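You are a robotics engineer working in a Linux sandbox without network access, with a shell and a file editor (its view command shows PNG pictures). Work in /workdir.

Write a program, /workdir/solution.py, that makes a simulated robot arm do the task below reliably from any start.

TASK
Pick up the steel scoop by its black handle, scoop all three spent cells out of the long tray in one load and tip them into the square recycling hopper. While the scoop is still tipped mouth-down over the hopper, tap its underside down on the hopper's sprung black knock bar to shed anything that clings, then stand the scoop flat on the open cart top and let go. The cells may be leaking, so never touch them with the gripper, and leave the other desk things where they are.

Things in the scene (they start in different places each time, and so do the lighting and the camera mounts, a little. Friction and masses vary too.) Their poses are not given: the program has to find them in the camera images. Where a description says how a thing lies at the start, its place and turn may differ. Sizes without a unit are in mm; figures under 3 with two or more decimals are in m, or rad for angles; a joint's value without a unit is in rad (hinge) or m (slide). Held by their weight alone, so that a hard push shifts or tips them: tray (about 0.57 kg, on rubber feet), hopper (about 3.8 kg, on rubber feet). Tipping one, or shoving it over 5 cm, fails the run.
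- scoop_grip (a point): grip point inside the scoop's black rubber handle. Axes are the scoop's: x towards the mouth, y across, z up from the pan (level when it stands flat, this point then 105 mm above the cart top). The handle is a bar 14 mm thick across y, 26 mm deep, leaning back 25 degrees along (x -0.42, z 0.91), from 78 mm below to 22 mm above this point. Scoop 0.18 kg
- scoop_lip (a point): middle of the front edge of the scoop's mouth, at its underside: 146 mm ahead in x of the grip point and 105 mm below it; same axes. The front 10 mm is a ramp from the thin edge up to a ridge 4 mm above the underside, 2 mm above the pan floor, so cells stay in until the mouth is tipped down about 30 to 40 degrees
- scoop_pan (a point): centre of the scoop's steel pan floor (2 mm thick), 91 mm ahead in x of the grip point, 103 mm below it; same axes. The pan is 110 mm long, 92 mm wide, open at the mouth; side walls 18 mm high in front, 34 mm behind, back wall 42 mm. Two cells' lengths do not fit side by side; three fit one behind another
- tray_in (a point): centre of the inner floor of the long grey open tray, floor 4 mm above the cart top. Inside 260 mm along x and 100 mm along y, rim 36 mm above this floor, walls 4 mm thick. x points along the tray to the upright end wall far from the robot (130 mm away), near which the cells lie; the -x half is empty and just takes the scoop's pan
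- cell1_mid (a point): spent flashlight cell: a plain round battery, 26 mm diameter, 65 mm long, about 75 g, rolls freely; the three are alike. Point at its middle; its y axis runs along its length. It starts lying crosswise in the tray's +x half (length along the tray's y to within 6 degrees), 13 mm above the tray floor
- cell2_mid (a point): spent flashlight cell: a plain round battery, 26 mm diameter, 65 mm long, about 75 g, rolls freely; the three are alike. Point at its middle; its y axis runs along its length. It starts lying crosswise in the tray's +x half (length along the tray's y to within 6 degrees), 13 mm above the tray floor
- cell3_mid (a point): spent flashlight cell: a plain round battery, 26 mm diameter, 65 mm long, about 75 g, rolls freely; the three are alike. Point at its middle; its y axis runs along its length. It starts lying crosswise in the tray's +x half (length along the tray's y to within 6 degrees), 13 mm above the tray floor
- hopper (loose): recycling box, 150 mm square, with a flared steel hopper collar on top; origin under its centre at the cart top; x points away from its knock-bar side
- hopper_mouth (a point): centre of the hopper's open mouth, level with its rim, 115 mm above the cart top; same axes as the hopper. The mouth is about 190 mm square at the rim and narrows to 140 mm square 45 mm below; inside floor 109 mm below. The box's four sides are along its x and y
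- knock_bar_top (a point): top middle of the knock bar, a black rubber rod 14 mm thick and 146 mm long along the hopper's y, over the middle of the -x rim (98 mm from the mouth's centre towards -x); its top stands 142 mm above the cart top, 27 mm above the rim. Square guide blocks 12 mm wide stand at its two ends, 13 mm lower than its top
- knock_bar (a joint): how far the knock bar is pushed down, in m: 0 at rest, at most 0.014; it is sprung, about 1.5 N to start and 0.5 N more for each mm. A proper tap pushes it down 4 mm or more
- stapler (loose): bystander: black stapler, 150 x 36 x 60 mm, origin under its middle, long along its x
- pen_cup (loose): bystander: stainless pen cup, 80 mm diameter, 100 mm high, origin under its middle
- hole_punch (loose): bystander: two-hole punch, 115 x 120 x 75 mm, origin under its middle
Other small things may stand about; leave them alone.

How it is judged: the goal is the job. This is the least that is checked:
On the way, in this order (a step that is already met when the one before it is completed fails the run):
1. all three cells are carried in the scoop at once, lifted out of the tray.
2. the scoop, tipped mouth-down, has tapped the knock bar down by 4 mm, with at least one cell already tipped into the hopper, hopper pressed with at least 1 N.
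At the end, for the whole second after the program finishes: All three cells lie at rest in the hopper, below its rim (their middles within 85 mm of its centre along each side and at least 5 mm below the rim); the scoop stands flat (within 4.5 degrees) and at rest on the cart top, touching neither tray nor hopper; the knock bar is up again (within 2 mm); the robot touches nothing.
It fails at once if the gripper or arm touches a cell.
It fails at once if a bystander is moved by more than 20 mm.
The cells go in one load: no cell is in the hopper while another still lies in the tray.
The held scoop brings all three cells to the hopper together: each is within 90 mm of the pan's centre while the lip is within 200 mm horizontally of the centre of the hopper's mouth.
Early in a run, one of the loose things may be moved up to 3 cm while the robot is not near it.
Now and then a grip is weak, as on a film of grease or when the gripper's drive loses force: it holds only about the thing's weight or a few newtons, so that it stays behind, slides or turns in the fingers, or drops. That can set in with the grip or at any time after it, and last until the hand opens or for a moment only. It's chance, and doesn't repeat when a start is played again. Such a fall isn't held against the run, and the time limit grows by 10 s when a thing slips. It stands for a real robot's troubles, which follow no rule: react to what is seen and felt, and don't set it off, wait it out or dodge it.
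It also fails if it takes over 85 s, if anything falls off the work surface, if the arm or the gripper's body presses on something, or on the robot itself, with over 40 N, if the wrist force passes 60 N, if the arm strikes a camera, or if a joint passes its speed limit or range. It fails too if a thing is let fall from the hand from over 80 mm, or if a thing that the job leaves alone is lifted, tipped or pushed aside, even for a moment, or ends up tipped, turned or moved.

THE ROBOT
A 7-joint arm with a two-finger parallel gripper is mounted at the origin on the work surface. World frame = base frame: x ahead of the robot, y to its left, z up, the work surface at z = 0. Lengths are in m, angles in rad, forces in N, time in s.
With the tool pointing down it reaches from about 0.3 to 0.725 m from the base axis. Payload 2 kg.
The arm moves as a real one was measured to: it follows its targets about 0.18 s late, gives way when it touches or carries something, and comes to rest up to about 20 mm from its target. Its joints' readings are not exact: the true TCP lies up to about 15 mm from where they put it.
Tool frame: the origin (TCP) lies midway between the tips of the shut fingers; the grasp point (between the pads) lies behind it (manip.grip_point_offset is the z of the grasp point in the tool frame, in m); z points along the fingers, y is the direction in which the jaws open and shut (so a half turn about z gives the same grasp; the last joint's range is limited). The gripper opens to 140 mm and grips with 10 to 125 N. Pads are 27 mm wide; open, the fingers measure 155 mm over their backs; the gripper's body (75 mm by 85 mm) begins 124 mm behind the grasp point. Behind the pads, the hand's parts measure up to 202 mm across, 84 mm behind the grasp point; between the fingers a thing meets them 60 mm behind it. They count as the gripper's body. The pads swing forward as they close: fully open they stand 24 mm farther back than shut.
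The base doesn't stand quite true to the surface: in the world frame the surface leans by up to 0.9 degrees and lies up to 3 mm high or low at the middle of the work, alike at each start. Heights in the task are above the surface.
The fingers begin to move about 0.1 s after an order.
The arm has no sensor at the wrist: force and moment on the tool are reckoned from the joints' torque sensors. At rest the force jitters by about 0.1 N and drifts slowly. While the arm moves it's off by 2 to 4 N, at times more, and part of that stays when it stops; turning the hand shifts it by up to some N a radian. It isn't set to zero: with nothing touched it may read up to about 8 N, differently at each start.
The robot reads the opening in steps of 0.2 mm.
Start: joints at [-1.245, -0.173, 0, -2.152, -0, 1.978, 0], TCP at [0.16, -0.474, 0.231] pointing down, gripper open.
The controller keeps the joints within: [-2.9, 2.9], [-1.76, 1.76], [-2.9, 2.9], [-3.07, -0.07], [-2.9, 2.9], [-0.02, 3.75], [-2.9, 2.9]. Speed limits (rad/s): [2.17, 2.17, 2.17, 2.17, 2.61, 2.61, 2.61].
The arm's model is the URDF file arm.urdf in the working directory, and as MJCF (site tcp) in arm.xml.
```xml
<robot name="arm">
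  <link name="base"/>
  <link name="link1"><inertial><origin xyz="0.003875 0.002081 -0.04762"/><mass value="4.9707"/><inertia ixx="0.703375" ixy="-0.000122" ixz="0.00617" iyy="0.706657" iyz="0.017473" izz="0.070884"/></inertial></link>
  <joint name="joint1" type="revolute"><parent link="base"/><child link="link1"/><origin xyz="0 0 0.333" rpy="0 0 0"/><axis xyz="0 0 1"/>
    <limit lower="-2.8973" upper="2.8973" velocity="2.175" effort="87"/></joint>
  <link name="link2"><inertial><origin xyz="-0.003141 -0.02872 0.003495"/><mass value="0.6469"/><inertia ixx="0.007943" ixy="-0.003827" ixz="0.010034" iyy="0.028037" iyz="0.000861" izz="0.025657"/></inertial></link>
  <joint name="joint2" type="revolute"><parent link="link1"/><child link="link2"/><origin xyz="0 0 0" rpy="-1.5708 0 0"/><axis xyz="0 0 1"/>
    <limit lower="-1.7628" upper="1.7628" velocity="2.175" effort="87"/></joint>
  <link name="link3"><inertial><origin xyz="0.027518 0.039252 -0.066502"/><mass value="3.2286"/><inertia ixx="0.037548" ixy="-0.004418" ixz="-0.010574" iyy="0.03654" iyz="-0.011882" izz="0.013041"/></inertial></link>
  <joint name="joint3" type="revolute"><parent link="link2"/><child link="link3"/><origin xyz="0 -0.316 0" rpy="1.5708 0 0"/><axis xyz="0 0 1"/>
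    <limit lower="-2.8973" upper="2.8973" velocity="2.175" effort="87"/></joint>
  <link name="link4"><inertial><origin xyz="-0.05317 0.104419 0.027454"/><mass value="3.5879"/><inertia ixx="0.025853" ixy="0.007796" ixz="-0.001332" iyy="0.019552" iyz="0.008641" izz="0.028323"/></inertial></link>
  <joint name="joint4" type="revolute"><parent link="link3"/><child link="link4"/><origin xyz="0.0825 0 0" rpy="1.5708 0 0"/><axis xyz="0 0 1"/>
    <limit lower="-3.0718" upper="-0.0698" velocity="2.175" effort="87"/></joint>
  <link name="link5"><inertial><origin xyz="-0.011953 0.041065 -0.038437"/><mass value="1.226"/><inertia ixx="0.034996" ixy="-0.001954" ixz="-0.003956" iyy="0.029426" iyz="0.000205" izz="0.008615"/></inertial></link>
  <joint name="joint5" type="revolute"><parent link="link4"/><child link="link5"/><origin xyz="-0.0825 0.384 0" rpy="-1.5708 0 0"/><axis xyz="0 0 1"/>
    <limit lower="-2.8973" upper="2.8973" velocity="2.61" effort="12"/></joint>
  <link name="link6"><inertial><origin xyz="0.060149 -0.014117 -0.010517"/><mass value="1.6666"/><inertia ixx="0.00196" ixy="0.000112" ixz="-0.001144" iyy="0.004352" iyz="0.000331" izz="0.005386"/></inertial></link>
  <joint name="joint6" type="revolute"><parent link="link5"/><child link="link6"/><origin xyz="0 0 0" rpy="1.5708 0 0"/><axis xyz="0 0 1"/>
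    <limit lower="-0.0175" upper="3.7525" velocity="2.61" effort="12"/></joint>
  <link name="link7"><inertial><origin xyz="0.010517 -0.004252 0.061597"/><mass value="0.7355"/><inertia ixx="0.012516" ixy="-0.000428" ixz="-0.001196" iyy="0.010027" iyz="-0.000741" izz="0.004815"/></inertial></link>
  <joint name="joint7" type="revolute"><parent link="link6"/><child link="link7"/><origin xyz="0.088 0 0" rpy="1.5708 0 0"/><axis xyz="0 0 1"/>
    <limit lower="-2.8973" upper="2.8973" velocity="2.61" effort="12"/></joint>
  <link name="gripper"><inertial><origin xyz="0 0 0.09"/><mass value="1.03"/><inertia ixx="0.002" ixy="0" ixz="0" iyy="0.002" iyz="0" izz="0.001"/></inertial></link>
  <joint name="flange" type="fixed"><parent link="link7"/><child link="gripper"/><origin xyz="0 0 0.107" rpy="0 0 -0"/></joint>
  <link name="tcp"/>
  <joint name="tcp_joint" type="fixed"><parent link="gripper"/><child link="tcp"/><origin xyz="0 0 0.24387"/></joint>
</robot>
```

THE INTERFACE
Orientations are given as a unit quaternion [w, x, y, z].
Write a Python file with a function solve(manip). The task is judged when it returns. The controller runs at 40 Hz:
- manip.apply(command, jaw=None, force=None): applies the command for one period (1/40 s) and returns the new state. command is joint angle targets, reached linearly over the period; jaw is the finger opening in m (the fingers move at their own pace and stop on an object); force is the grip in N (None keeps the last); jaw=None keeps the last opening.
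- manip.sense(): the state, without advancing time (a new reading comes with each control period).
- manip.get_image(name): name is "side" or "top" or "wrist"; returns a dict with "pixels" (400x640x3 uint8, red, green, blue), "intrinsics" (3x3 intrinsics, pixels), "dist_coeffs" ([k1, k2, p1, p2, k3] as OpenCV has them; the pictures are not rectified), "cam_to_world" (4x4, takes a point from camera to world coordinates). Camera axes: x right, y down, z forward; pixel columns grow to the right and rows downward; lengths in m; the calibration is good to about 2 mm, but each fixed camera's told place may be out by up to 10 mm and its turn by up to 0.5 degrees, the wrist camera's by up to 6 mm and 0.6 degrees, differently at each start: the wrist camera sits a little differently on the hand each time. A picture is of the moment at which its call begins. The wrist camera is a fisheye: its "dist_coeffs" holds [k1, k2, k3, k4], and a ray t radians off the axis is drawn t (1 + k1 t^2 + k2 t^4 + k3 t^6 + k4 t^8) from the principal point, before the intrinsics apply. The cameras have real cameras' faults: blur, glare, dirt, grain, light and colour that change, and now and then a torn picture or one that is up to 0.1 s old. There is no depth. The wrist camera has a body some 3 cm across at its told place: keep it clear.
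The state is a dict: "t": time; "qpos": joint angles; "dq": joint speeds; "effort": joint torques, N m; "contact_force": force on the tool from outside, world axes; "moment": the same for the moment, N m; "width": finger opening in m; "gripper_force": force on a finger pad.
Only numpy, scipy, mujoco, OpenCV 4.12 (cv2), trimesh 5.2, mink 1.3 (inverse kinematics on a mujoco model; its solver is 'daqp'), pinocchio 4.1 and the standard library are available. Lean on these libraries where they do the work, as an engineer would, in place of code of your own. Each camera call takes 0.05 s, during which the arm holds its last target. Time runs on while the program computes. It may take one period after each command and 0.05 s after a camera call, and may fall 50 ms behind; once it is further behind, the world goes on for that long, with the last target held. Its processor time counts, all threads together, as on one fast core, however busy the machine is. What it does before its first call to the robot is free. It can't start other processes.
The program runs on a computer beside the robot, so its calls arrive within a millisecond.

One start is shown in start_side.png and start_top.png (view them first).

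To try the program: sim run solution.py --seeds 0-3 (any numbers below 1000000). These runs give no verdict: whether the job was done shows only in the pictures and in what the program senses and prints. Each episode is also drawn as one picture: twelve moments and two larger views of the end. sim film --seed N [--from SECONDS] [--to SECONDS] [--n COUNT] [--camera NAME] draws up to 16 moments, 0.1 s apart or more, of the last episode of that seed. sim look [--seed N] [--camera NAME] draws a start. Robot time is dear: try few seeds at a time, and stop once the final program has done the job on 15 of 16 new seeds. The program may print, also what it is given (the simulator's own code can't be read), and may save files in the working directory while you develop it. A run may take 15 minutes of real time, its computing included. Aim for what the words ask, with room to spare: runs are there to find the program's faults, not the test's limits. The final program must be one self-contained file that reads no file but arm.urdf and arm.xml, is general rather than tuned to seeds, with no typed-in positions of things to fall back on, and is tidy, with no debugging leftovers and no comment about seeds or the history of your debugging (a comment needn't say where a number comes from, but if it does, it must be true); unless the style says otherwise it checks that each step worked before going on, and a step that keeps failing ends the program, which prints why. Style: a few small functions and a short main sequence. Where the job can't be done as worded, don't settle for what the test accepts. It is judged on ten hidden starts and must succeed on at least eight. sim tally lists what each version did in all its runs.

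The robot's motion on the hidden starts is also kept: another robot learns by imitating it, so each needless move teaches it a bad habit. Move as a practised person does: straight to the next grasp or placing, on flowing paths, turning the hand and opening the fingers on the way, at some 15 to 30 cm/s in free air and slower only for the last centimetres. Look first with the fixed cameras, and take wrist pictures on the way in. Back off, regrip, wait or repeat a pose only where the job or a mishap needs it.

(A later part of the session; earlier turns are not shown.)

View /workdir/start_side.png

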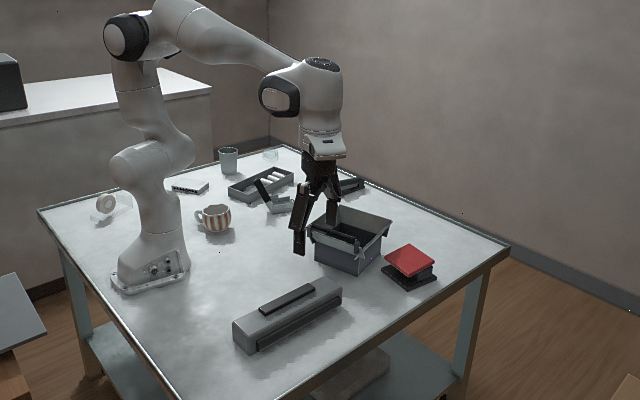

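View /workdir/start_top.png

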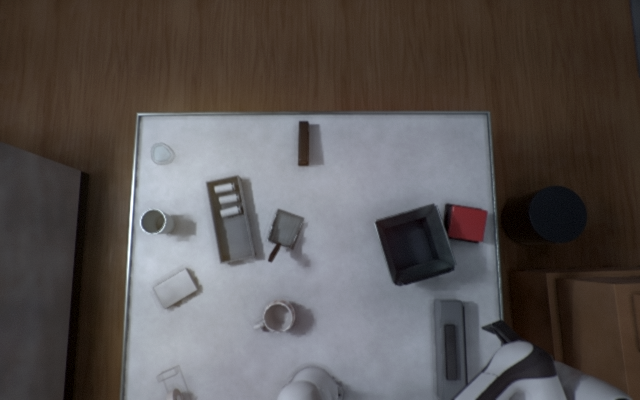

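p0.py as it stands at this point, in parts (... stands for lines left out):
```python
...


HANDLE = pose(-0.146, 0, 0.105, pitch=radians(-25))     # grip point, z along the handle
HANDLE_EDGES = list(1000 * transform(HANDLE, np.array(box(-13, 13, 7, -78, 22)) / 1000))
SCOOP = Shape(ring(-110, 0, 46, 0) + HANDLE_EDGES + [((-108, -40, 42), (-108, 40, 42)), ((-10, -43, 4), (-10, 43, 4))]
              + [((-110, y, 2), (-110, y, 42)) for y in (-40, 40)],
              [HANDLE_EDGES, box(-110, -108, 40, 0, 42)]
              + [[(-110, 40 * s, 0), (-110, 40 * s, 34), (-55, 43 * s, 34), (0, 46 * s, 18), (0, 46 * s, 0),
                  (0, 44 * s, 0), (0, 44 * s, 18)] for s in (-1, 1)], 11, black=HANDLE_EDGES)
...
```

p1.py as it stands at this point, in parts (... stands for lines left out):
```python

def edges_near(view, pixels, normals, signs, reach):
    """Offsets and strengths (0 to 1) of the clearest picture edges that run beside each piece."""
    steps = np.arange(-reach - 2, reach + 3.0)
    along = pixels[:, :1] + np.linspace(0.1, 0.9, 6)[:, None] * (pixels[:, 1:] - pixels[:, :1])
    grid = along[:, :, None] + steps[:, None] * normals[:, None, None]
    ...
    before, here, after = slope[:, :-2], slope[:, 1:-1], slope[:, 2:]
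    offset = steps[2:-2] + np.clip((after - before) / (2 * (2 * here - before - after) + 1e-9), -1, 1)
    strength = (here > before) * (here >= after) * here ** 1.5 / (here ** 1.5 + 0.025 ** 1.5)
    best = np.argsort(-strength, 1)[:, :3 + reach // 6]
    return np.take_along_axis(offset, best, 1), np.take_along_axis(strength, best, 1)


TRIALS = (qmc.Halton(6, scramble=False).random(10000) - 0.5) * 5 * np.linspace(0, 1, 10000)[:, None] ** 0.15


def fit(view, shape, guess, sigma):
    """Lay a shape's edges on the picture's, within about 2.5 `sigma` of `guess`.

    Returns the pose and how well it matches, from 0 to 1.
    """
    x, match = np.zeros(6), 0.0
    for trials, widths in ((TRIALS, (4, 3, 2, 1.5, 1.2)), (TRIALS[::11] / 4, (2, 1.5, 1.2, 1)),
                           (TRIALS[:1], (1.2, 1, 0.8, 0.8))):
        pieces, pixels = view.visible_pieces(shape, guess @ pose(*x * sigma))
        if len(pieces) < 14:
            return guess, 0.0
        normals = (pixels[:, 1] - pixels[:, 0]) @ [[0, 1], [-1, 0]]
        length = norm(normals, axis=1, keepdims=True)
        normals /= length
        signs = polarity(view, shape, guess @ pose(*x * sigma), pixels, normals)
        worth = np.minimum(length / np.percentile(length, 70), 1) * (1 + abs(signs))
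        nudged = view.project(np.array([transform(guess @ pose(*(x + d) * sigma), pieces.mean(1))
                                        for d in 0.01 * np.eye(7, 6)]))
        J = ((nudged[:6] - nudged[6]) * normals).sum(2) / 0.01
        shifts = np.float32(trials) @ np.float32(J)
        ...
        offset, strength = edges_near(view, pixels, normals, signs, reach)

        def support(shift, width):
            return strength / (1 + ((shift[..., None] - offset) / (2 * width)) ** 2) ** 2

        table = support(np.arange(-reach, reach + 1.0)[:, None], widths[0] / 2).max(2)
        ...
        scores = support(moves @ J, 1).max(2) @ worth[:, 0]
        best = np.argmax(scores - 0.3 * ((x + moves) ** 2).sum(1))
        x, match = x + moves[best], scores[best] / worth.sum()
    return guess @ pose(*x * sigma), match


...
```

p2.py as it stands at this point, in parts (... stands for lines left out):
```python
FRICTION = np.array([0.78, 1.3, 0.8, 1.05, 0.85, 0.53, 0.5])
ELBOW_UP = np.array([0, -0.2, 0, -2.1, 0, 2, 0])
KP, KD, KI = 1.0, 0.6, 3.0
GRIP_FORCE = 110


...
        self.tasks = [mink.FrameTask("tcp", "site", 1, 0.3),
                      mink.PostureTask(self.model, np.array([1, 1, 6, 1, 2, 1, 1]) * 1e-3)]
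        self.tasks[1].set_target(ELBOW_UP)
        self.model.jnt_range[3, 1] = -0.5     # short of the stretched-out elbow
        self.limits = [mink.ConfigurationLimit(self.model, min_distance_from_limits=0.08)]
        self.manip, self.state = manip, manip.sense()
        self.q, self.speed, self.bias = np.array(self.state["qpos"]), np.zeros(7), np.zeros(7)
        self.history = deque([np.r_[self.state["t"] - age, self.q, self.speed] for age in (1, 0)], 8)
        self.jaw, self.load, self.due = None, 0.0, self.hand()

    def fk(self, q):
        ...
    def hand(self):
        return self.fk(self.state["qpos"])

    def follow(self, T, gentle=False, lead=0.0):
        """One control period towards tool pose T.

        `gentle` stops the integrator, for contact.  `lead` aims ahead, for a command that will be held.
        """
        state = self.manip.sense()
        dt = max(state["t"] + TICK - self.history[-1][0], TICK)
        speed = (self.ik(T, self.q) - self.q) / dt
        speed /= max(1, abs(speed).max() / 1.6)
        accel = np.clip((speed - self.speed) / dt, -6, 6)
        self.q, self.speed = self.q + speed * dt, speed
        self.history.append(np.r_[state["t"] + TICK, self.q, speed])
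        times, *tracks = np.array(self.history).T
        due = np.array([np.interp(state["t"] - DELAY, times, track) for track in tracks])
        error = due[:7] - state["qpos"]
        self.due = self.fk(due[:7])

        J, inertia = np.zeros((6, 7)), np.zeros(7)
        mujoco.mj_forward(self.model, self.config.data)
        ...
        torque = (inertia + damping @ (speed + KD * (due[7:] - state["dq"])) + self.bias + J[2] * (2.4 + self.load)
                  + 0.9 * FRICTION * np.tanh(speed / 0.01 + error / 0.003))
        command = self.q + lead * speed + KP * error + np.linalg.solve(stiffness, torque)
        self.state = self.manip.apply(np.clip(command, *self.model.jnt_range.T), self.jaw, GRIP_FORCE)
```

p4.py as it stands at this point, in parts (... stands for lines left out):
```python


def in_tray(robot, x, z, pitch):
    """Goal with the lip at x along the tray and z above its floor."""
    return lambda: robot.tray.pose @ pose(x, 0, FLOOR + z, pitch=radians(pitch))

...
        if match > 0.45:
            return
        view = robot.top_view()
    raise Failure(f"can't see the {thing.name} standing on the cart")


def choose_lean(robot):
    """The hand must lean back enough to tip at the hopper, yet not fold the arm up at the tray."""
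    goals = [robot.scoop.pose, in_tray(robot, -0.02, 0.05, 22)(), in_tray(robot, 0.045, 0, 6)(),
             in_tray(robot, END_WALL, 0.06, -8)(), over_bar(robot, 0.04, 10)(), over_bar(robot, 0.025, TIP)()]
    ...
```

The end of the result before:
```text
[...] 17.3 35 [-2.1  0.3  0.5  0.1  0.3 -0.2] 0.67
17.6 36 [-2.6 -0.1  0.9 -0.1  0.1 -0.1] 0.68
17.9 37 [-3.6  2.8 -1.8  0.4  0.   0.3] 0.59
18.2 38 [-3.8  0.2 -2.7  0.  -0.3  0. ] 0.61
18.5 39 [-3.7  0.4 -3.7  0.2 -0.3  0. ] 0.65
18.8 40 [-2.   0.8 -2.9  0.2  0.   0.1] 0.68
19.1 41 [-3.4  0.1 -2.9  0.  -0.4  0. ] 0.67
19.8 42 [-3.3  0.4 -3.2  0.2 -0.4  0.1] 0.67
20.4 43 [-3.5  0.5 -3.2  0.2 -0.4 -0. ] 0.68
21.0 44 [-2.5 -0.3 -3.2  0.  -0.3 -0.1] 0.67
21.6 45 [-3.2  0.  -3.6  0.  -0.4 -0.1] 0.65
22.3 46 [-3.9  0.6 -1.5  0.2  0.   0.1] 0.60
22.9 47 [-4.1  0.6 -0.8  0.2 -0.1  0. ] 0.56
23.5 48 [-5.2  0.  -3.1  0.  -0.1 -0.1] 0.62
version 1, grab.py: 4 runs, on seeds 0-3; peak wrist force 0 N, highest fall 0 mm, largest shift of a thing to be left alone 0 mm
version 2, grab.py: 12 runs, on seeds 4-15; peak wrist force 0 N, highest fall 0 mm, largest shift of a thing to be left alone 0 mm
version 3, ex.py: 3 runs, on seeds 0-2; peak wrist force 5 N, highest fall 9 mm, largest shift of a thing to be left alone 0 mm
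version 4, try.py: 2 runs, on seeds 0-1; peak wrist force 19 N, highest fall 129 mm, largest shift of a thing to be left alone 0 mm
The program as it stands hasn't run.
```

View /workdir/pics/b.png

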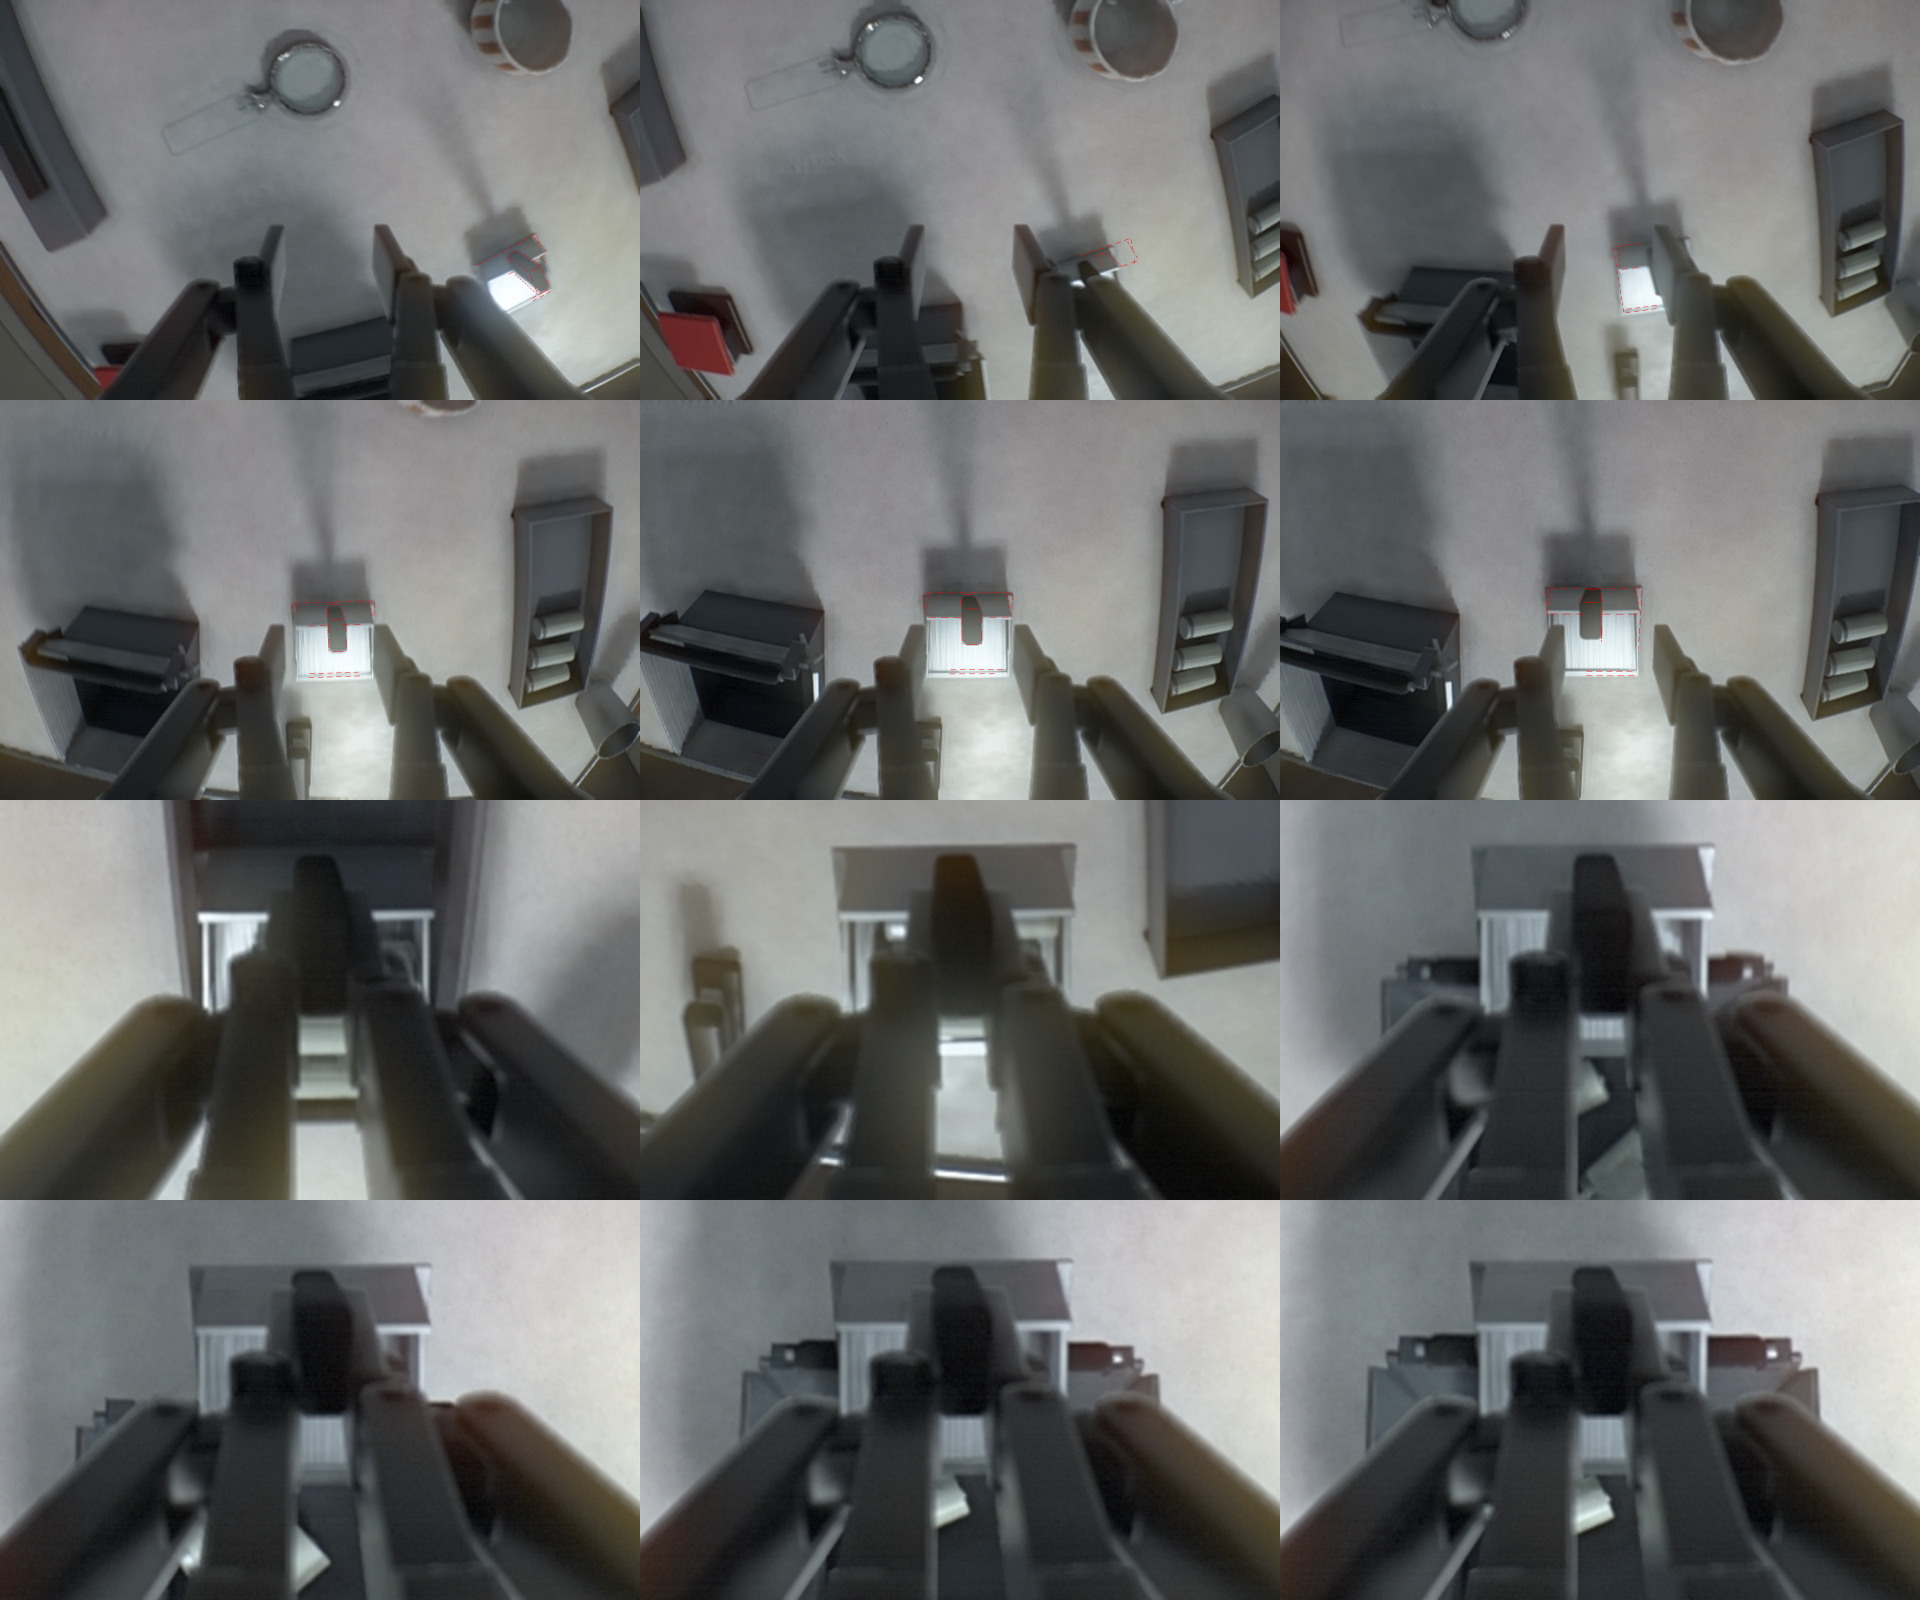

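```bash
cd /workdir; python3 - <<'E'
from ed import rep
rep('p0.py','[HANDLE_EDGES, box(-110, -108, 40, 0, 42)]','[HANDLE_EDGES, box(-110, -108, 40, 0, 42), box(-110, -5, 46, 0, 2)]',
"HANDLE_EDGES = ","PINCH = HANDLE @ pose(z=-0.02)                          # lower down, the whole pad bears on the handle\nHANDLE_EDGES = ")
rep('p1.py','def fit(view, shape, guess, sigma):','def fit(view, shape, guess, sigma, pivot=np.eye(4), tries=1500):',
'''within about 2.5 `sigma` of `guess`.

    Returns the pose and how well it matches, from 0 to 1.
    """
''','''within about 2.5 `sigma` (at `pivot`) of `guess`.

    Returns the pose and how well it matches, from 0 to 1.
    """
    def moved(x):
        return guess @ pivot @ pose(*x * sigma) @ inv(pivot)

''','(shape, guess @ pose(*x * sigma))','(shape, moved(x))','shape, guess @ pose(*x * sigma), pix','shape, moved(x), pix','return guess @ pose(*x * sigma), match','return moved(x), match',
'''transform(guess @ pose(*(x + d) * sigma), pieces.mean(1))
                                        for d''','transform(moved(x + d), pieces.mean(1)) for d',
'''((TRIALS, (4, 3, 2, 1.5, 1.2)), (TRIALS[::11] / 4,''','((TRIALS[:tries], (4, 3, 2, 1.5, 1.2)), (TRIALS[:500] / 4,',
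'TRIALS = (qmc.Halton(6, scramble=False).random(10000) - 0.5) * 5 * np.linspace(0, 1, 10000)[:, None] ** 0.15','TRIALS = np.vstack([np.zeros(6), 5 * qmc.Halton(6, scramble=False).random(6000) - 2.5])',
'return strength / (1 + ((shift[..., None] - offset) / (2 * width)) ** 2) ** 2','return strength / (1 + ((np.float32(shift)[..., None] - offset) / (2 * width)) ** 2) ** 2',
'steps = np.arange(-reach - 2, reach + 3.0)','steps = np.arange(-reach - 2, reach + 3, dtype=np.float32)','3 + reach // 6','3 + reach // 8','[:30]]','[:20]]')
rep('p2.py','''        self.model.jnt_range[3, 1] = -0.5 ''','''        self.range = self.model.jnt_range.T.copy()
        self.model.jnt_range[3, 1] = -0.55''','*self.model.jnt_range.T), self.jaw, GRIP_FORCE)','*self.range), self.jaw, GRIP_FORCE)','GRIP_FORCE = 110','GRIP_FORCE = 120',
'''        times, *tracks = np.array(self.history).T
        due = np.array([np.interp(state["t"] - DELAY, times, track) for track in tracks])
        error = due[:7] - state["qpos"]
        self.due = self.fk(due[:7])
''','''        due_q, due_speed = self.due()
        error = due_q - state["qpos"]
''','due[7:]','due_speed','self.jaw, self.load, self.due = None, 0.0, self.hand()','self.jaw, self.load = None, 0.0','        state = self.manip.sense()\n','        state = self.state = self.manip.sense()\n',
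'''    def follow(''','''    def due(self):
        """The joint angles and speeds that the arm should have by now."""
        times, *tracks = np.array(self.history).T
        return np.reshape([np.interp(self.state["t"] - DELAY, times, track) for track in tracks], (2, 7))

    def follow(''')
s=open('p3.py').read()
a=s.index('OPENING =');b=s.index('class Failure')
s=s[:a]+'''SURE = 0.5                                              # least match that counts as a sighting


def finger_mask(opening):
    """Where the fingers are in the wrist picture."""
    left = np.array([(115, 400), (255, 275), (288, 272), (292, 248), (308, 248), (310, 216), (342, 216), (342, 400)])
    right = np.array([(595, 400), (448, 273), (398, 266), (388, 246), (364, 216), (328, 216), (328, 270), (345, 400)])
    return [left - (900 * opening - 10, 0), right + (900 * opening - 10, 0)]


'''+s[b:]
a=s.index('    def track(');b=s.index('def progress')
s=s[:a]+'''    def track(self, view):
        """Update the pose from a wrist picture, searching widely if the thing isn't where it was."""
        before = coords(self.pose)
        level = pose(*before[:4])
        seen, match = fit(view, self.shape, level, spread((5, 5, 4), (1.2, 0.6, 0.6)))
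        if self.sightings < 2 or match < 0.6:
            far, far_match = fit(view, self.shape, level, spread((22, 22, 5), (2.5, 0.6, 0.6)), tries=len(TRIALS))
            if far_match > match + 0.03 * self.sightings:
                seen, match = far, far_match
        DEV('track', self, view, seen, match)
        if match > SURE:
            agrees = self.sightings and norm(coords(seen)[:2] - before[:2]) < 0.012
            self.pose = pose(*before + (coords(seen) - before) * (0.65 if agrees else 1))
            self.sightings = min(self.sightings + 1, 3) if agrees else 1


'''+s[b:]
a=s.index('    def check_hold(');b=s.index('    def move(')
s=s[:a]+'''    def check_hold(self, view, hand):
        """Measure how the scoop sits in the hand.  The first pictures also take up the camera mount's error."""
        fresh = len(self.held_fits) < 3
        sigma = spread((2.5, 3, 2.5), (0.5, 0.8, 0.5)) if fresh else spread((0.8, 1, 1.5), (0.3, 2.5, 0.3))
        seen, match = fit(view, SCOOP, hand @ self.gripped, sigma, PINCH)
        DEV('held', self, view, seen, match, hand)
        if match < SURE:
            turned, turned_match = self.find_in_hand(view, hand)
            DEV('turned', turned, turned_match)
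            if turned_match > match + 0.12:
                seen, match = turned, turned_match
        shift = coords(inv(hand @ self.gripped @ PINCH) @ seen @ PINCH)
        if match > 0.35 and abs(shift[4]) < radians(8) and norm(shift[:3]) < 0.012:
            self.held_fits.append(inv(hand) @ seen)
            recent = [coords(inv(self.gripped) @ T) for T in self.held_fits[-3:]]
            self.held, self.doubts = self.gripped @ pose(*np.median(recent, 0)), 0
            if len(self.held_fits) == 3:
                self.gripped = self.held
        else:
            self.doubts += 1
            if self.doubts > (1 if match > 0.35 else 3):
                self.held = inv(hand) @ seen
                raise Slip("the scoop moved in the fingers")

    def find_in_hand(self, view, hand):
        """Look for a scoop that has swung or slid between the pads."""
        guesses = [hand @ self.gripped @ PINCH @ pose(pitch=radians(a)) @ pose(z=-0.012) @ inv(PINCH)
                   for a in (-10, 5, 20, 35, 50)]
        return max((fit(view, SCOOP, g, spread((4, 0.5, 10), (0.3, 4, 0.3)), PINCH) for g in guesses),
                   key=lambda result: result[1])

'''+s[b:]
open('p3.py','w').write(s)
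rep('p3.py','self.due @ self.held','self.fk(self.due()[0]) @ self.held','FINGERS_SHUT if self.holding else FINGERS_OPEN','finger_mask(self.state["width"])',
'''        self.held, self.held_fits, self.holding = np.eye(4), [], False      # the scoop in the tool frame
''','''        self.held = self.gripped = np.eye(4)        # the scoop in the tool frame: now, and as first gripped
        self.holding, self.held_fits, self.doubts = False, [], 0
''','> (0.3 if near else 0.6)','> (0.1 if self.doubts else 0.3 if near else 0.5)','TURN = radians(45)','TURN = radians(40)')
E
cat > p4.py <<'E'


# ---------------------------------------------------------------- the job

FLOOR, END_WALL = 0.004, 0.13       # of the tray
TIP = 45                            # degrees of pitch that empty the scoop
SCOOP_WEIGHT, CELLS_WEIGHT = 1.8, 2.2


def grasp(lean):
    """The tool in the scoop's frame, the hand leaning back by `lean` degrees."""
    return PINCH @ pose(pitch=radians(25 - lean), roll=np.pi) @ pose(z=0.0188)


def in_tray(robot, x, z, pitch):
    """Goal with the lip at x along the tray and z above its floor."""
    return lambda: robot.tray.pose @ pose(x, 0, FLOOR + z, pitch=radians(pitch))


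def in_hopper(robot, z, pitch):
    """Goal with the lip at height z and the pan's heel just inside the knock bar."""
    return lambda: robot.hopper.pose @ pose(-0.073 + 0.11 * np.cos(radians(pitch)), 0, z, pitch=radians(pitch))


def over_bar(robot, z, pitch=TIP):
    """Goal with the middle of the pan's underside z above the knock bar."""
    return lambda: robot.hopper.pose @ pose(-0.098, 0, 0.135 + z, pitch=radians(pitch)) @ pose(0.068, 0, 0.007)


def backed_off(T, distance):
    """Goal for the open hand, drawn back along the handle of a scoop at T."""
    return T @ pose(*HANDLE[:3, 2] * distance)


def find(robot, thing, view, avoid=()):
    for _ in range(4):
        thing.pose, match = search(view, thing.shape, avoid)
        thing.sightings = 0
        if match > 0.45:
            return
        view = robot.top_view()
    raise Failure(f"can't see the {thing.name} standing on the cart")


def choose_lean(robot):
    """The hand must lean back enough to tip at the hopper, yet not fold the arm up at the tray."""
    goals = [robot.scoop.pose, in_tray(robot, -0.02, 0.05, 22)(), in_tray(robot, 0.045, 0, 8)(),
             in_tray(robot, END_WALL, 0.02, -6)(), in_hopper(robot, 0.065, TIP)()]

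    def strain(lean):
        total = ((lean - 25) / 40) ** 2
        for goal in goals:
            q = robot.ik(goal @ grasp(lean), ELBOW_UP, 10)
            miss = norm((robot.fk(q) - goal @ grasp(lean))[:3, 3])
            total += (miss / 0.005) ** 2 + (max(-2.8 - q[3], 0) / 0.2) ** 2 + (max(q[3] + 1.3, 0) / 0.6) ** 2
        return total
    return min(range(13, 47, 3), key=strain)


def pick_up(robot, lean):
    scoop = robot.scoop
    robot.held = inv(grasp(lean))
    robot.jaw = robot.opening = np.clip(2 * robot.hopper.gap((scoop.pose @ HANDLE)[:3, 3]) - 0.06, 0.036, 0.066)
    here, above = coords(robot.aim()), coords(backed_off(scoop.pose, 0.15))
    legs = [(lambda: backed_off(scoop.pose, 0.07), 0.11), (lambda: scoop.pose, SLOW)]
    if norm(here[:2] - above[:2]) > 0.1:
        via = (here + above) / 2
        via[:2] *= 0.46 * (norm(here[:2]) + norm(above[:2])) / norm(via[:2])      # round the base, not across it
        legs = [(pose(*via), FAST), (lambda: backed_off(scoop.pose, 0.15), FAST)] + legs
    if robot.move(*legs, watch=scoop, until=lambda: robot.touching(0.1, 0.007)):
        raise Slip("the fingers met something on the way to the handle")
    if not scoop.sightings:
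        raise Slip("the wrist camera didn't find the scoop")
    DEV('mark', 'close')
    robot.jaw = 0.0
    robot.wait(1.2, until=lambda: robot.state["gripper_force"] > 0.8 * GRIP_FORCE)
    if not 0.008 < robot.state["width"] < 0.018 or robot.state["gripper_force"] < 0.5 * GRIP_FORCE:
        raise Slip("the fingers didn't close firmly on the handle")
    x, _, z, _, pitch, _ = coords(inv(robot.lip()) @ scoop.pose)       # the pads square up the rest
    robot.held = robot.gripped = robot.held @ pose(x, 0, z, pitch=pitch)
    robot.holding, robot.held_fits, robot.doubts, robot.load = True, [], 0, SCOOP_WEIGHT


def lift_off(robot, height):
    """A leg up from the cart top that keeps clear of the hopper's overhanging collar."""
    here = robot.aim()
    away = (here - robot.hopper.pose)[:2, 3]
    away *= np.clip(0.04 - robot.hopper.gap(transform(here, SCOOP.pieces)), 0, 0.04) / norm(away)
    return pose(*away * height / 0.08, height) @ here, CARRY


def enter_tray(robot, *first_legs):
    """Lower the scoop, lip first, onto the floor of the tray's empty half."""
    DEV('mark', 'lift')
    for _ in range(3):
        landed = robot.move(*first_legs, (in_tray(robot, -0.025, 0.095, 22), FAST),
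                            (in_tray(robot, -0.018, 0.008, 20), 0.07), (in_tray(robot, -0.012, -0.025, 20), TOUCH),
                            watch=robot.tray, until=lambda: robot.over_tray() and robot.touching(0.06))
        print('landed', np.round(coords(inv(robot.tray.pose) @ robot.lip()), 4))
        if landed and robot.tray.sightings and robot.lip_in(robot.tray)[2] < 0.02:
            return
        print("the lip didn't land on the tray's floor")
        first_legs, robot.tray.sightings = (), 0
    raise Failure("can't get the scoop into the tray")


def push_to_end_wall(robot):
    """Slide along the floor, flattening out, until the end wall has pushed the last cell over the ridge."""
    DEV('mark', 'push')
    x, _, z = robot.lip_in(robot.tray)
    stages = [(0.045, 8, 0.11), (0.08, 4, 0.07), (END_WALL - 0.008, 3, 0.07), (END_WALL + 0.005, 2.5, 0.03)]
    robot.move(*[(in_tray(robot, ahead, z - FLOOR - 0.002, pitch), speed)
                 for ahead, pitch, speed in stages if ahead > min(x, END_WALL)], watch=robot.tray, press=True)
    print('pushed', np.round(coords(inv(robot.tray.pose) @ robot.lip()), 4))


def carry(robot):
    DEV('mark', 'carry')
    robot.load = SCOOP_WEIGHT + CELLS_WEIGHT
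    x, _, z = robot.lip_in(robot.tray)
    robot.move((in_tray(robot, x, z + 0.02, -6), SLOW), (in_tray(robot, x - 0.005, 0.17, 2), CARRY),
               (in_hopper(robot, 0.175, 16), CARRY), (in_hopper(robot, 0.062, 22), 0.12),
               (in_hopper(robot, 0.06, 36), 0.05), (in_hopper(robot, 0.065, TIP), 0.04), watch=robot.hopper)
    DEV('mark', 'tipped')


def tap(robot):
    robot.load = SCOOP_WEIGHT
    robot.move((in_hopper(robot, 0.085, TIP), SLOW), (over_bar(robot, 0.022), 0.12))
    DEV('mark', 'tap')
    free = robot.force()[2]
    hit = robot.move((over_bar(robot, -0.035), 0.05), until=lambda: robot.force()[2] - free > 7)
    print('tap', hit, np.round((robot.lip() - over_bar(robot, 0, TIP)())[:3, 3], 4))


def let_go(robot):
    DEV('mark', 'open')
    robot.holding, robot.jaw, robot.load, robot.doubts = False, robot.opening, 0.0, 0
    robot.move((robot.lip(), TOUCH), gentle=True, until=lambda: robot.state["width"] > 0.03)
    robot.move((backed_off(robot.aim(), 0.1), CARRY))


def put_down(robot, spot):
    DEV('mark', 'park')
    robot.move((over_bar(robot, 0.075, 35), CARRY), (spot @ pose(z=0.165, pitch=0.2), FAST), (spot @ pose(z=0.015), CARRY),
               (spot @ pose(z=-0.025), TOUCH), until=lambda: robot.touching(0.03))
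    let_go(robot)


def solve(manip):
    robot = Robot(manip)
    view = robot.top_view()
    find(robot, robot.tray, view)
    find(robot, robot.hopper, view, [robot.tray])
    find(robot, robot.scoop, view, [robot.tray, robot.hopper])
    lean = choose_lean(robot)
    print('lean', lean)
    pick_up(robot, lean)
    enter_tray(robot, lift_off(robot, 0.08))
    push_to_end_wall(robot)
    carry(robot)
    robot.top_view()
    tap(robot)
    put_down(robot, robot.scoop.pose)
    robot.look(robot.scoop)
E
python3 - <<'E'
from ed import rep
rep('p3.py','''    def force(self):''','''    def touching(self, below, lag=0.003):
        """Whether the lip, lower than `below`, is held up by something."""
        return self.lip()[2, 3] < below and self.lag()[2] > lag

    def lip_in(self, thing):
        return (inv(thing.pose) @ self.lip())[:3, 3]

    def over_tray(self):
        return self.tray.gap(transform(self.lip(), np.array([-0.05, 0, 0]))) < -0.035

    def force(self):''')
open('p3.py','a').write('''
    def wait(self, seconds, until):
        """Hold still until something happens."""
        target, end = self.fk(self.q), self.state["t"] + seconds
        while self.state["t"] < end and not until():
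            self.follow(target, gentle=True)
''')
E
sh run.sh 0-3; sim tally | tail -2; python3 an.py "curves(0);curves(2,fn='pics/b.png');helds(0);tracks(3)"
```

View /workdir/pics/a.png

```text
seed 0: ran (26.76 s, 0.23 s of it while the program computed)
  peaks : {'wrist_N': 6.66, 'joint_speed': 0.65}
    lean 22
    landed [-0.0137 -0.0011  0.0078  0.0005  0.3426  0.0009]
    pushed [ 0.1322 -0.0008  0.0041  0.0009  0.0423  0.0002]
    tap True [ 0.0031  0.001  -0.0158]
    marks close:5.1 lift:5.4 push:9.2 carry:12.0 tipped:18.7 tap:20.0 park:21.2 open:24.1
seed 1: ran (25.58 s, 0.21 s of it while the program computed)
  peaks : {'wrist_N': 6.55, 'joint_speed': 0.56}
    lean 19
    landed [-1.360e-02  2.000e-04  3.200e-03  7.000e-04  3.445e-01  1.700e-03]
    pushed [ 0.1318  0.0012  0.0037 -0.0025  0.0425  0.0008]
    tap True [ 0.0027 -0.0005 -0.0113]
    marks close:5.0 lift:5.3 push:8.9 carry:11.6 tipped:17.6 tap:18.8 park:19.9 open:23.0
seed 2: ran (26.6 s, 0.23 s of it while the program computed)
  peaks : {'wrist_N': 7.61, 'joint_speed': 1.01}
    lean 28
    landed [-0.0138 -0.0008  0.0054 -0.0004  0.3429 -0.0009]
    pushed [ 0.1319 -0.0005  0.0052  0.001   0.0432 -0.0002]
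    tap True [ 0.0036 -0.0002 -0.0173]
    marks close:4.8 lift:5.2 push:8.9 carry:11.6 tipped:18.1 tap:19.4 park:20.6 open:24.0
seed 3: ran (25.77 s, 0.27 s of it while the program computed)
  peaks : {'wrist_N': 7.32, 'joint_speed': 0.73}
    lean 25
    landed [-1.350e-02  0.000e+00  4.800e-03 -9.000e-04  3.413e-01  1.000e-04]
    pushed [ 0.1319  0.0007  0.006  -0.0006  0.0442  0.0006]
    tap True [ 0.0027 -0.0007 -0.0064]
    marks close:4.7 lift:5.0 push:8.5 carry:11.2 tipped:17.5 tap:18.8 park:19.8 open:23.1
seed 0 drawn, picture: /workdir/pics/film_25_0.png
seed 1 drawn, picture: /workdir/pics/film_25_1.png
seed 2 drawn, picture: /workdir/pics/film_25_2.png
seed 3 drawn, picture: /workdir/pics/film_25_3.png
4 run
version 5, try.py: 4 runs, on seeds 0-3; peak wrist force 8 N, highest fall 142 mm, largest shift of a thing to be left alone 0 mm
The program as it stands hasn't run.
5.5 10 [ 0. -0.  0. -0.  0. -0.] 0.74
6.0 11 [-0.7 -0.  -0.9  0.  -0.  -0. ] 0.59
6.6 12 [ 0.2  0.1  0.3  0.1 -0.  -0.1] 0.71
6.9 13 [ 0.4 -0.1 -0.  -0.  -0.1 -0.1] 0.73
7.2 14 [ 0.4 -0.1 -0.1  0.  -0.1 -0.1] 0.70
7.5 15 [-0.  -0.2 -0.4 -0.1  0.1 -0. ] 0.64
7.9 16 [-0.7 -0.5 -0.9 -0.1  0.5 -0.1] 0.67
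8.2 17 [-0.9 -0.4 -1.1 -0.1  0.6 -0.1] 0.66
8.5 18 [-0.9 -0.3 -1.2 -0.   0.6 -0.1] 0.66
8.8 19 [-0.7  0.3 -1.6  0.1  0.6  0. ] 0.67
9.1 20 [-0.2  0.4 -0.7  0.1  0.1  0. ] 0.67
9.4 21 [-0.2  0.  -0.3  0.   0.1 -0. ] 0.67
9.7 22 [-0.4 -0.1 -0.2  0.   0.2 -0.1] 0.62
10.1 23 [-0.4 -0.  -0.1  0.1  0.2 -0.1] 0.66
10.4 24 [-0.4  0.  -0.3  0.1  0.2 -0.1] 0.65
10.7 25 [-0.3 -0.  -0.4  0.   0.2 -0.1] 0.66
11.0 26 [-0.1 -0.1 -0.3  0.   0.1 -0.1] 0.65
11.3 27 [-0.1 -0.1 -0.5  0.   0.1 -0. ] 0.66
11.6 28 [-0.1 -0.1 -0.5  0.   0.1 -0.1] 0.65
11.9 29 [-0.1 -0.  -0.3  0.   0.1 -0.1] 0.68
12.5 30 [-1.  -0.3 -1.2 -0.   0.6 -0.1] 0.65
13.0 31 [-0.7 -0.4 -1.7  0.   0.6 -0.1] 0.60
13.5 32 [-0.9 -0.3 -1.3 -0.   0.6 -0.1] 0.46
14.0 33 [-0.  -0.2 -0.2 -0.   0.  -0.1] 0.51
14.6 34 [ 0.2 -0.1 -0.2 -0.  -0.  -0.1] 0.61
15.1 35 [ 0.1  0.  -0.   0.  -0.  -0.1] 0.71
15.4 36 [ 0.2  0.1  0.6  0.  -0.2 -0.1] 0.63
15.7 37 [-0.8  0.3 -0.8  0.1  0.5 -0.1] 0.64
16.0 38 [-1.9 -0.2 -1.4 -0.1  1.  -0.1] 0.65
16.4 39 [-1.9 -0.2 -1.2 -0.1  1.  -0.1] 0.71
16.7 40 [-1.6  0.5 -2.   0.1  1.   0. ] 0.68
17.0 41 [-1.7 -0.1 -1.3 -0.   0.9 -0.1] 0.74
17.3 42 [-1.8 -0.2 -1.2 -0.   1.  -0.1] 0.71
17.6 43 [-1.7 -0.3 -0.9 -0.1  0.9 -0.1] 0.71
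17.9 44 [-1.3 -0.4 -0.2 -0.1  0.6 -0.1] 0.74
18.2 45 [-1.4 -0.4 -0.6 -0.1  0.7 -0.1] 0.71
18.5 46 [-0.6 -0.4  0.7 -0.1  0.1 -0.1] 0.63
19.1 48 [-0.7 -0.3  0.5 -0.1  0.2 -0.1] 0.66
19.6 49 [-0.9 -0.2 -1.3 -0.   0.5 -0.1] 0.65
20.1 50 [ 0.9 -0.   0.5  0.1 -0.4 -0.1] 0.74
20.6 51 [ 0.9  0.1  0.6  0.1 -0.4 -0.1] 0.73
21.2 52 [ 0.8 -0.4  1.1  0.  -0.6 -0.1] 0.74
21.7 53 [ 0.8 -0.3  1.   0.  -0.5 -0.1] 0.74
22.2 54 [ 0.5 -0.1  0.6  0.1 -0.3 -0.1] 0.73
22.7 55 [-0.7  0.2 -0.5  0.1  0.5 -0.1] 0.68
23.3 56 [-1.2  0.1 -1.2  0.   0.7 -0.1] 0.65
23.8 57 [-0.8 -0.3 -0.9 -0.   0.6 -0.1] 0.72
2.0 1 scoop [630.9 -38.2   4.1  -2.   -0.   -0. ] 0.55
2.3 2 scoop [631.7 -36.    6.5  -1.9  -0.2  -0.1] 0.57
2.6 3 scoop [633.6 -33.3   5.9  -1.8  -0.2   0.1] 0.68
2.9 4 scoop [633.4 -31.1   9.7  -1.8  -0.5   0.2] 0.63
3.2 5 scoop [633.4 -28.6   7.5  -1.7   0.4  -0.1] 0.64
3.5 6 scoop [633.  -26.6  10.9  -1.5  -0.5   0.1] 0.65
3.8 7 scoop [618.2 -23.4   2.1  -1.1  -0.3  -0. ] 0.67
4.2 8 scoop [615.4 -21.8   8.   -0.6  -0.8  -0.4] 0.63
4.5 9 scoop [614.3 -20.5   9.   -0.4  -0.5  -0.4] 0.69
5.9 12 tray [486.8 258.5   7.5   4.6   0.5  -0.4] 0.54
6.2 13 tray [489.5 259.4   5.4   4.1  -0.2  -0.5] 0.54
6.5 14 tray [491.  259.3   5.4   4.3   0.1  -0. ] 0.54
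6.9 15 tray [493.1 258.1   5.5   4.2  -0.2  -0.3] 0.63
7.2 16 tray [493.1 257.9   7.5   4.3  -0.1  -0.1] 0.57
7.5 17 tray [492.4 258.3   7.5   4.1   0.   -0.1] 0.63
7.8 18 tray [492.4 258.9   6.2   4.   -0.2   0. ] 0.65
8.1 19 tray [491.2 260.8   8.    4.4   0.1  -0.1] 0.69
8.4 20 tray [490.4 261.1   8.6   4.3   0.3   0.1] 0.72
8.7 21 tray [490.3 260.5   8.9   4.1   0.1  -0.2] 0.73
9.1 22 tray [490.2 262.1   8.8   4.4  -0.   -0.1] 0.67
9.4 23 tray [489.3 263.2   8.4   4.2  -0.   -0.1] 0.65
9.7 24 tray [488.4 263.9   8.4   4.3  -0.   -0.3] 0.67
10.0 25 tray [488.2 264.2   7.9   4.4  -0.1  -0.3] 0.68
10.3 26 tray [488.7 264.4   7.7   4.6  -0.   -0.5] 0.68
10.6 27 tray [488.6 264.3   7.8   4.6  -0.1  -0.5] 0.70
10.9 28 tray [488.6 264.3   7.9   4.6  -0.2  -0.5] 0.68
11.2 29 tray [488.6 264.3   8.    4.7  -0.2  -0.5] 0.67
14.2 35 hopper [ 545.7 -343.2    8.8  -12.3   -0.5    0.5] 0.71
14.5 36 hopper [ 543.8 -343.1   10.1  -12.1   -0.8    0.2] 0.68
14.8 37 hopper [ 542.3 -343.8    9.3  -11.9   -0.6    0.1] 0.62
15.1 38 hopper [ 540.7 -345.9    9.7  -12.3   -0.4   -0.1] 0.56
15.4 39 hopper [ 541.2 -343.3    7.4  -11.6   -0.7    0.2] 0.65
15.7 40 hopper [ 541.2 -342.9    7.   -12.    -0.4    0.1] 0.67
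16.1 41 hopper [ 541.5 -342.4    7.2  -11.8   -0.3   -0.1] 0.65
16.4 42 hopper [ 540.1 -343.6   11.3  -12.1    0.2   -0.2] 0.65
16.7 43 hopper [ 542.2 -342.8    7.9  -12.    -0.1   -0. ] 0.68
17.0 44 hopper [ 541.9 -344.3    7.5  -12.2   -0.2    0.1] 0.71
17.3 45 hopper [ 540.4 -345.     6.8  -12.4   -0.     0. ] 0.71
24.3 58 scoop [619.1 -25.6  11.5  -0.8  -0.6  -0.2] 0.69
```

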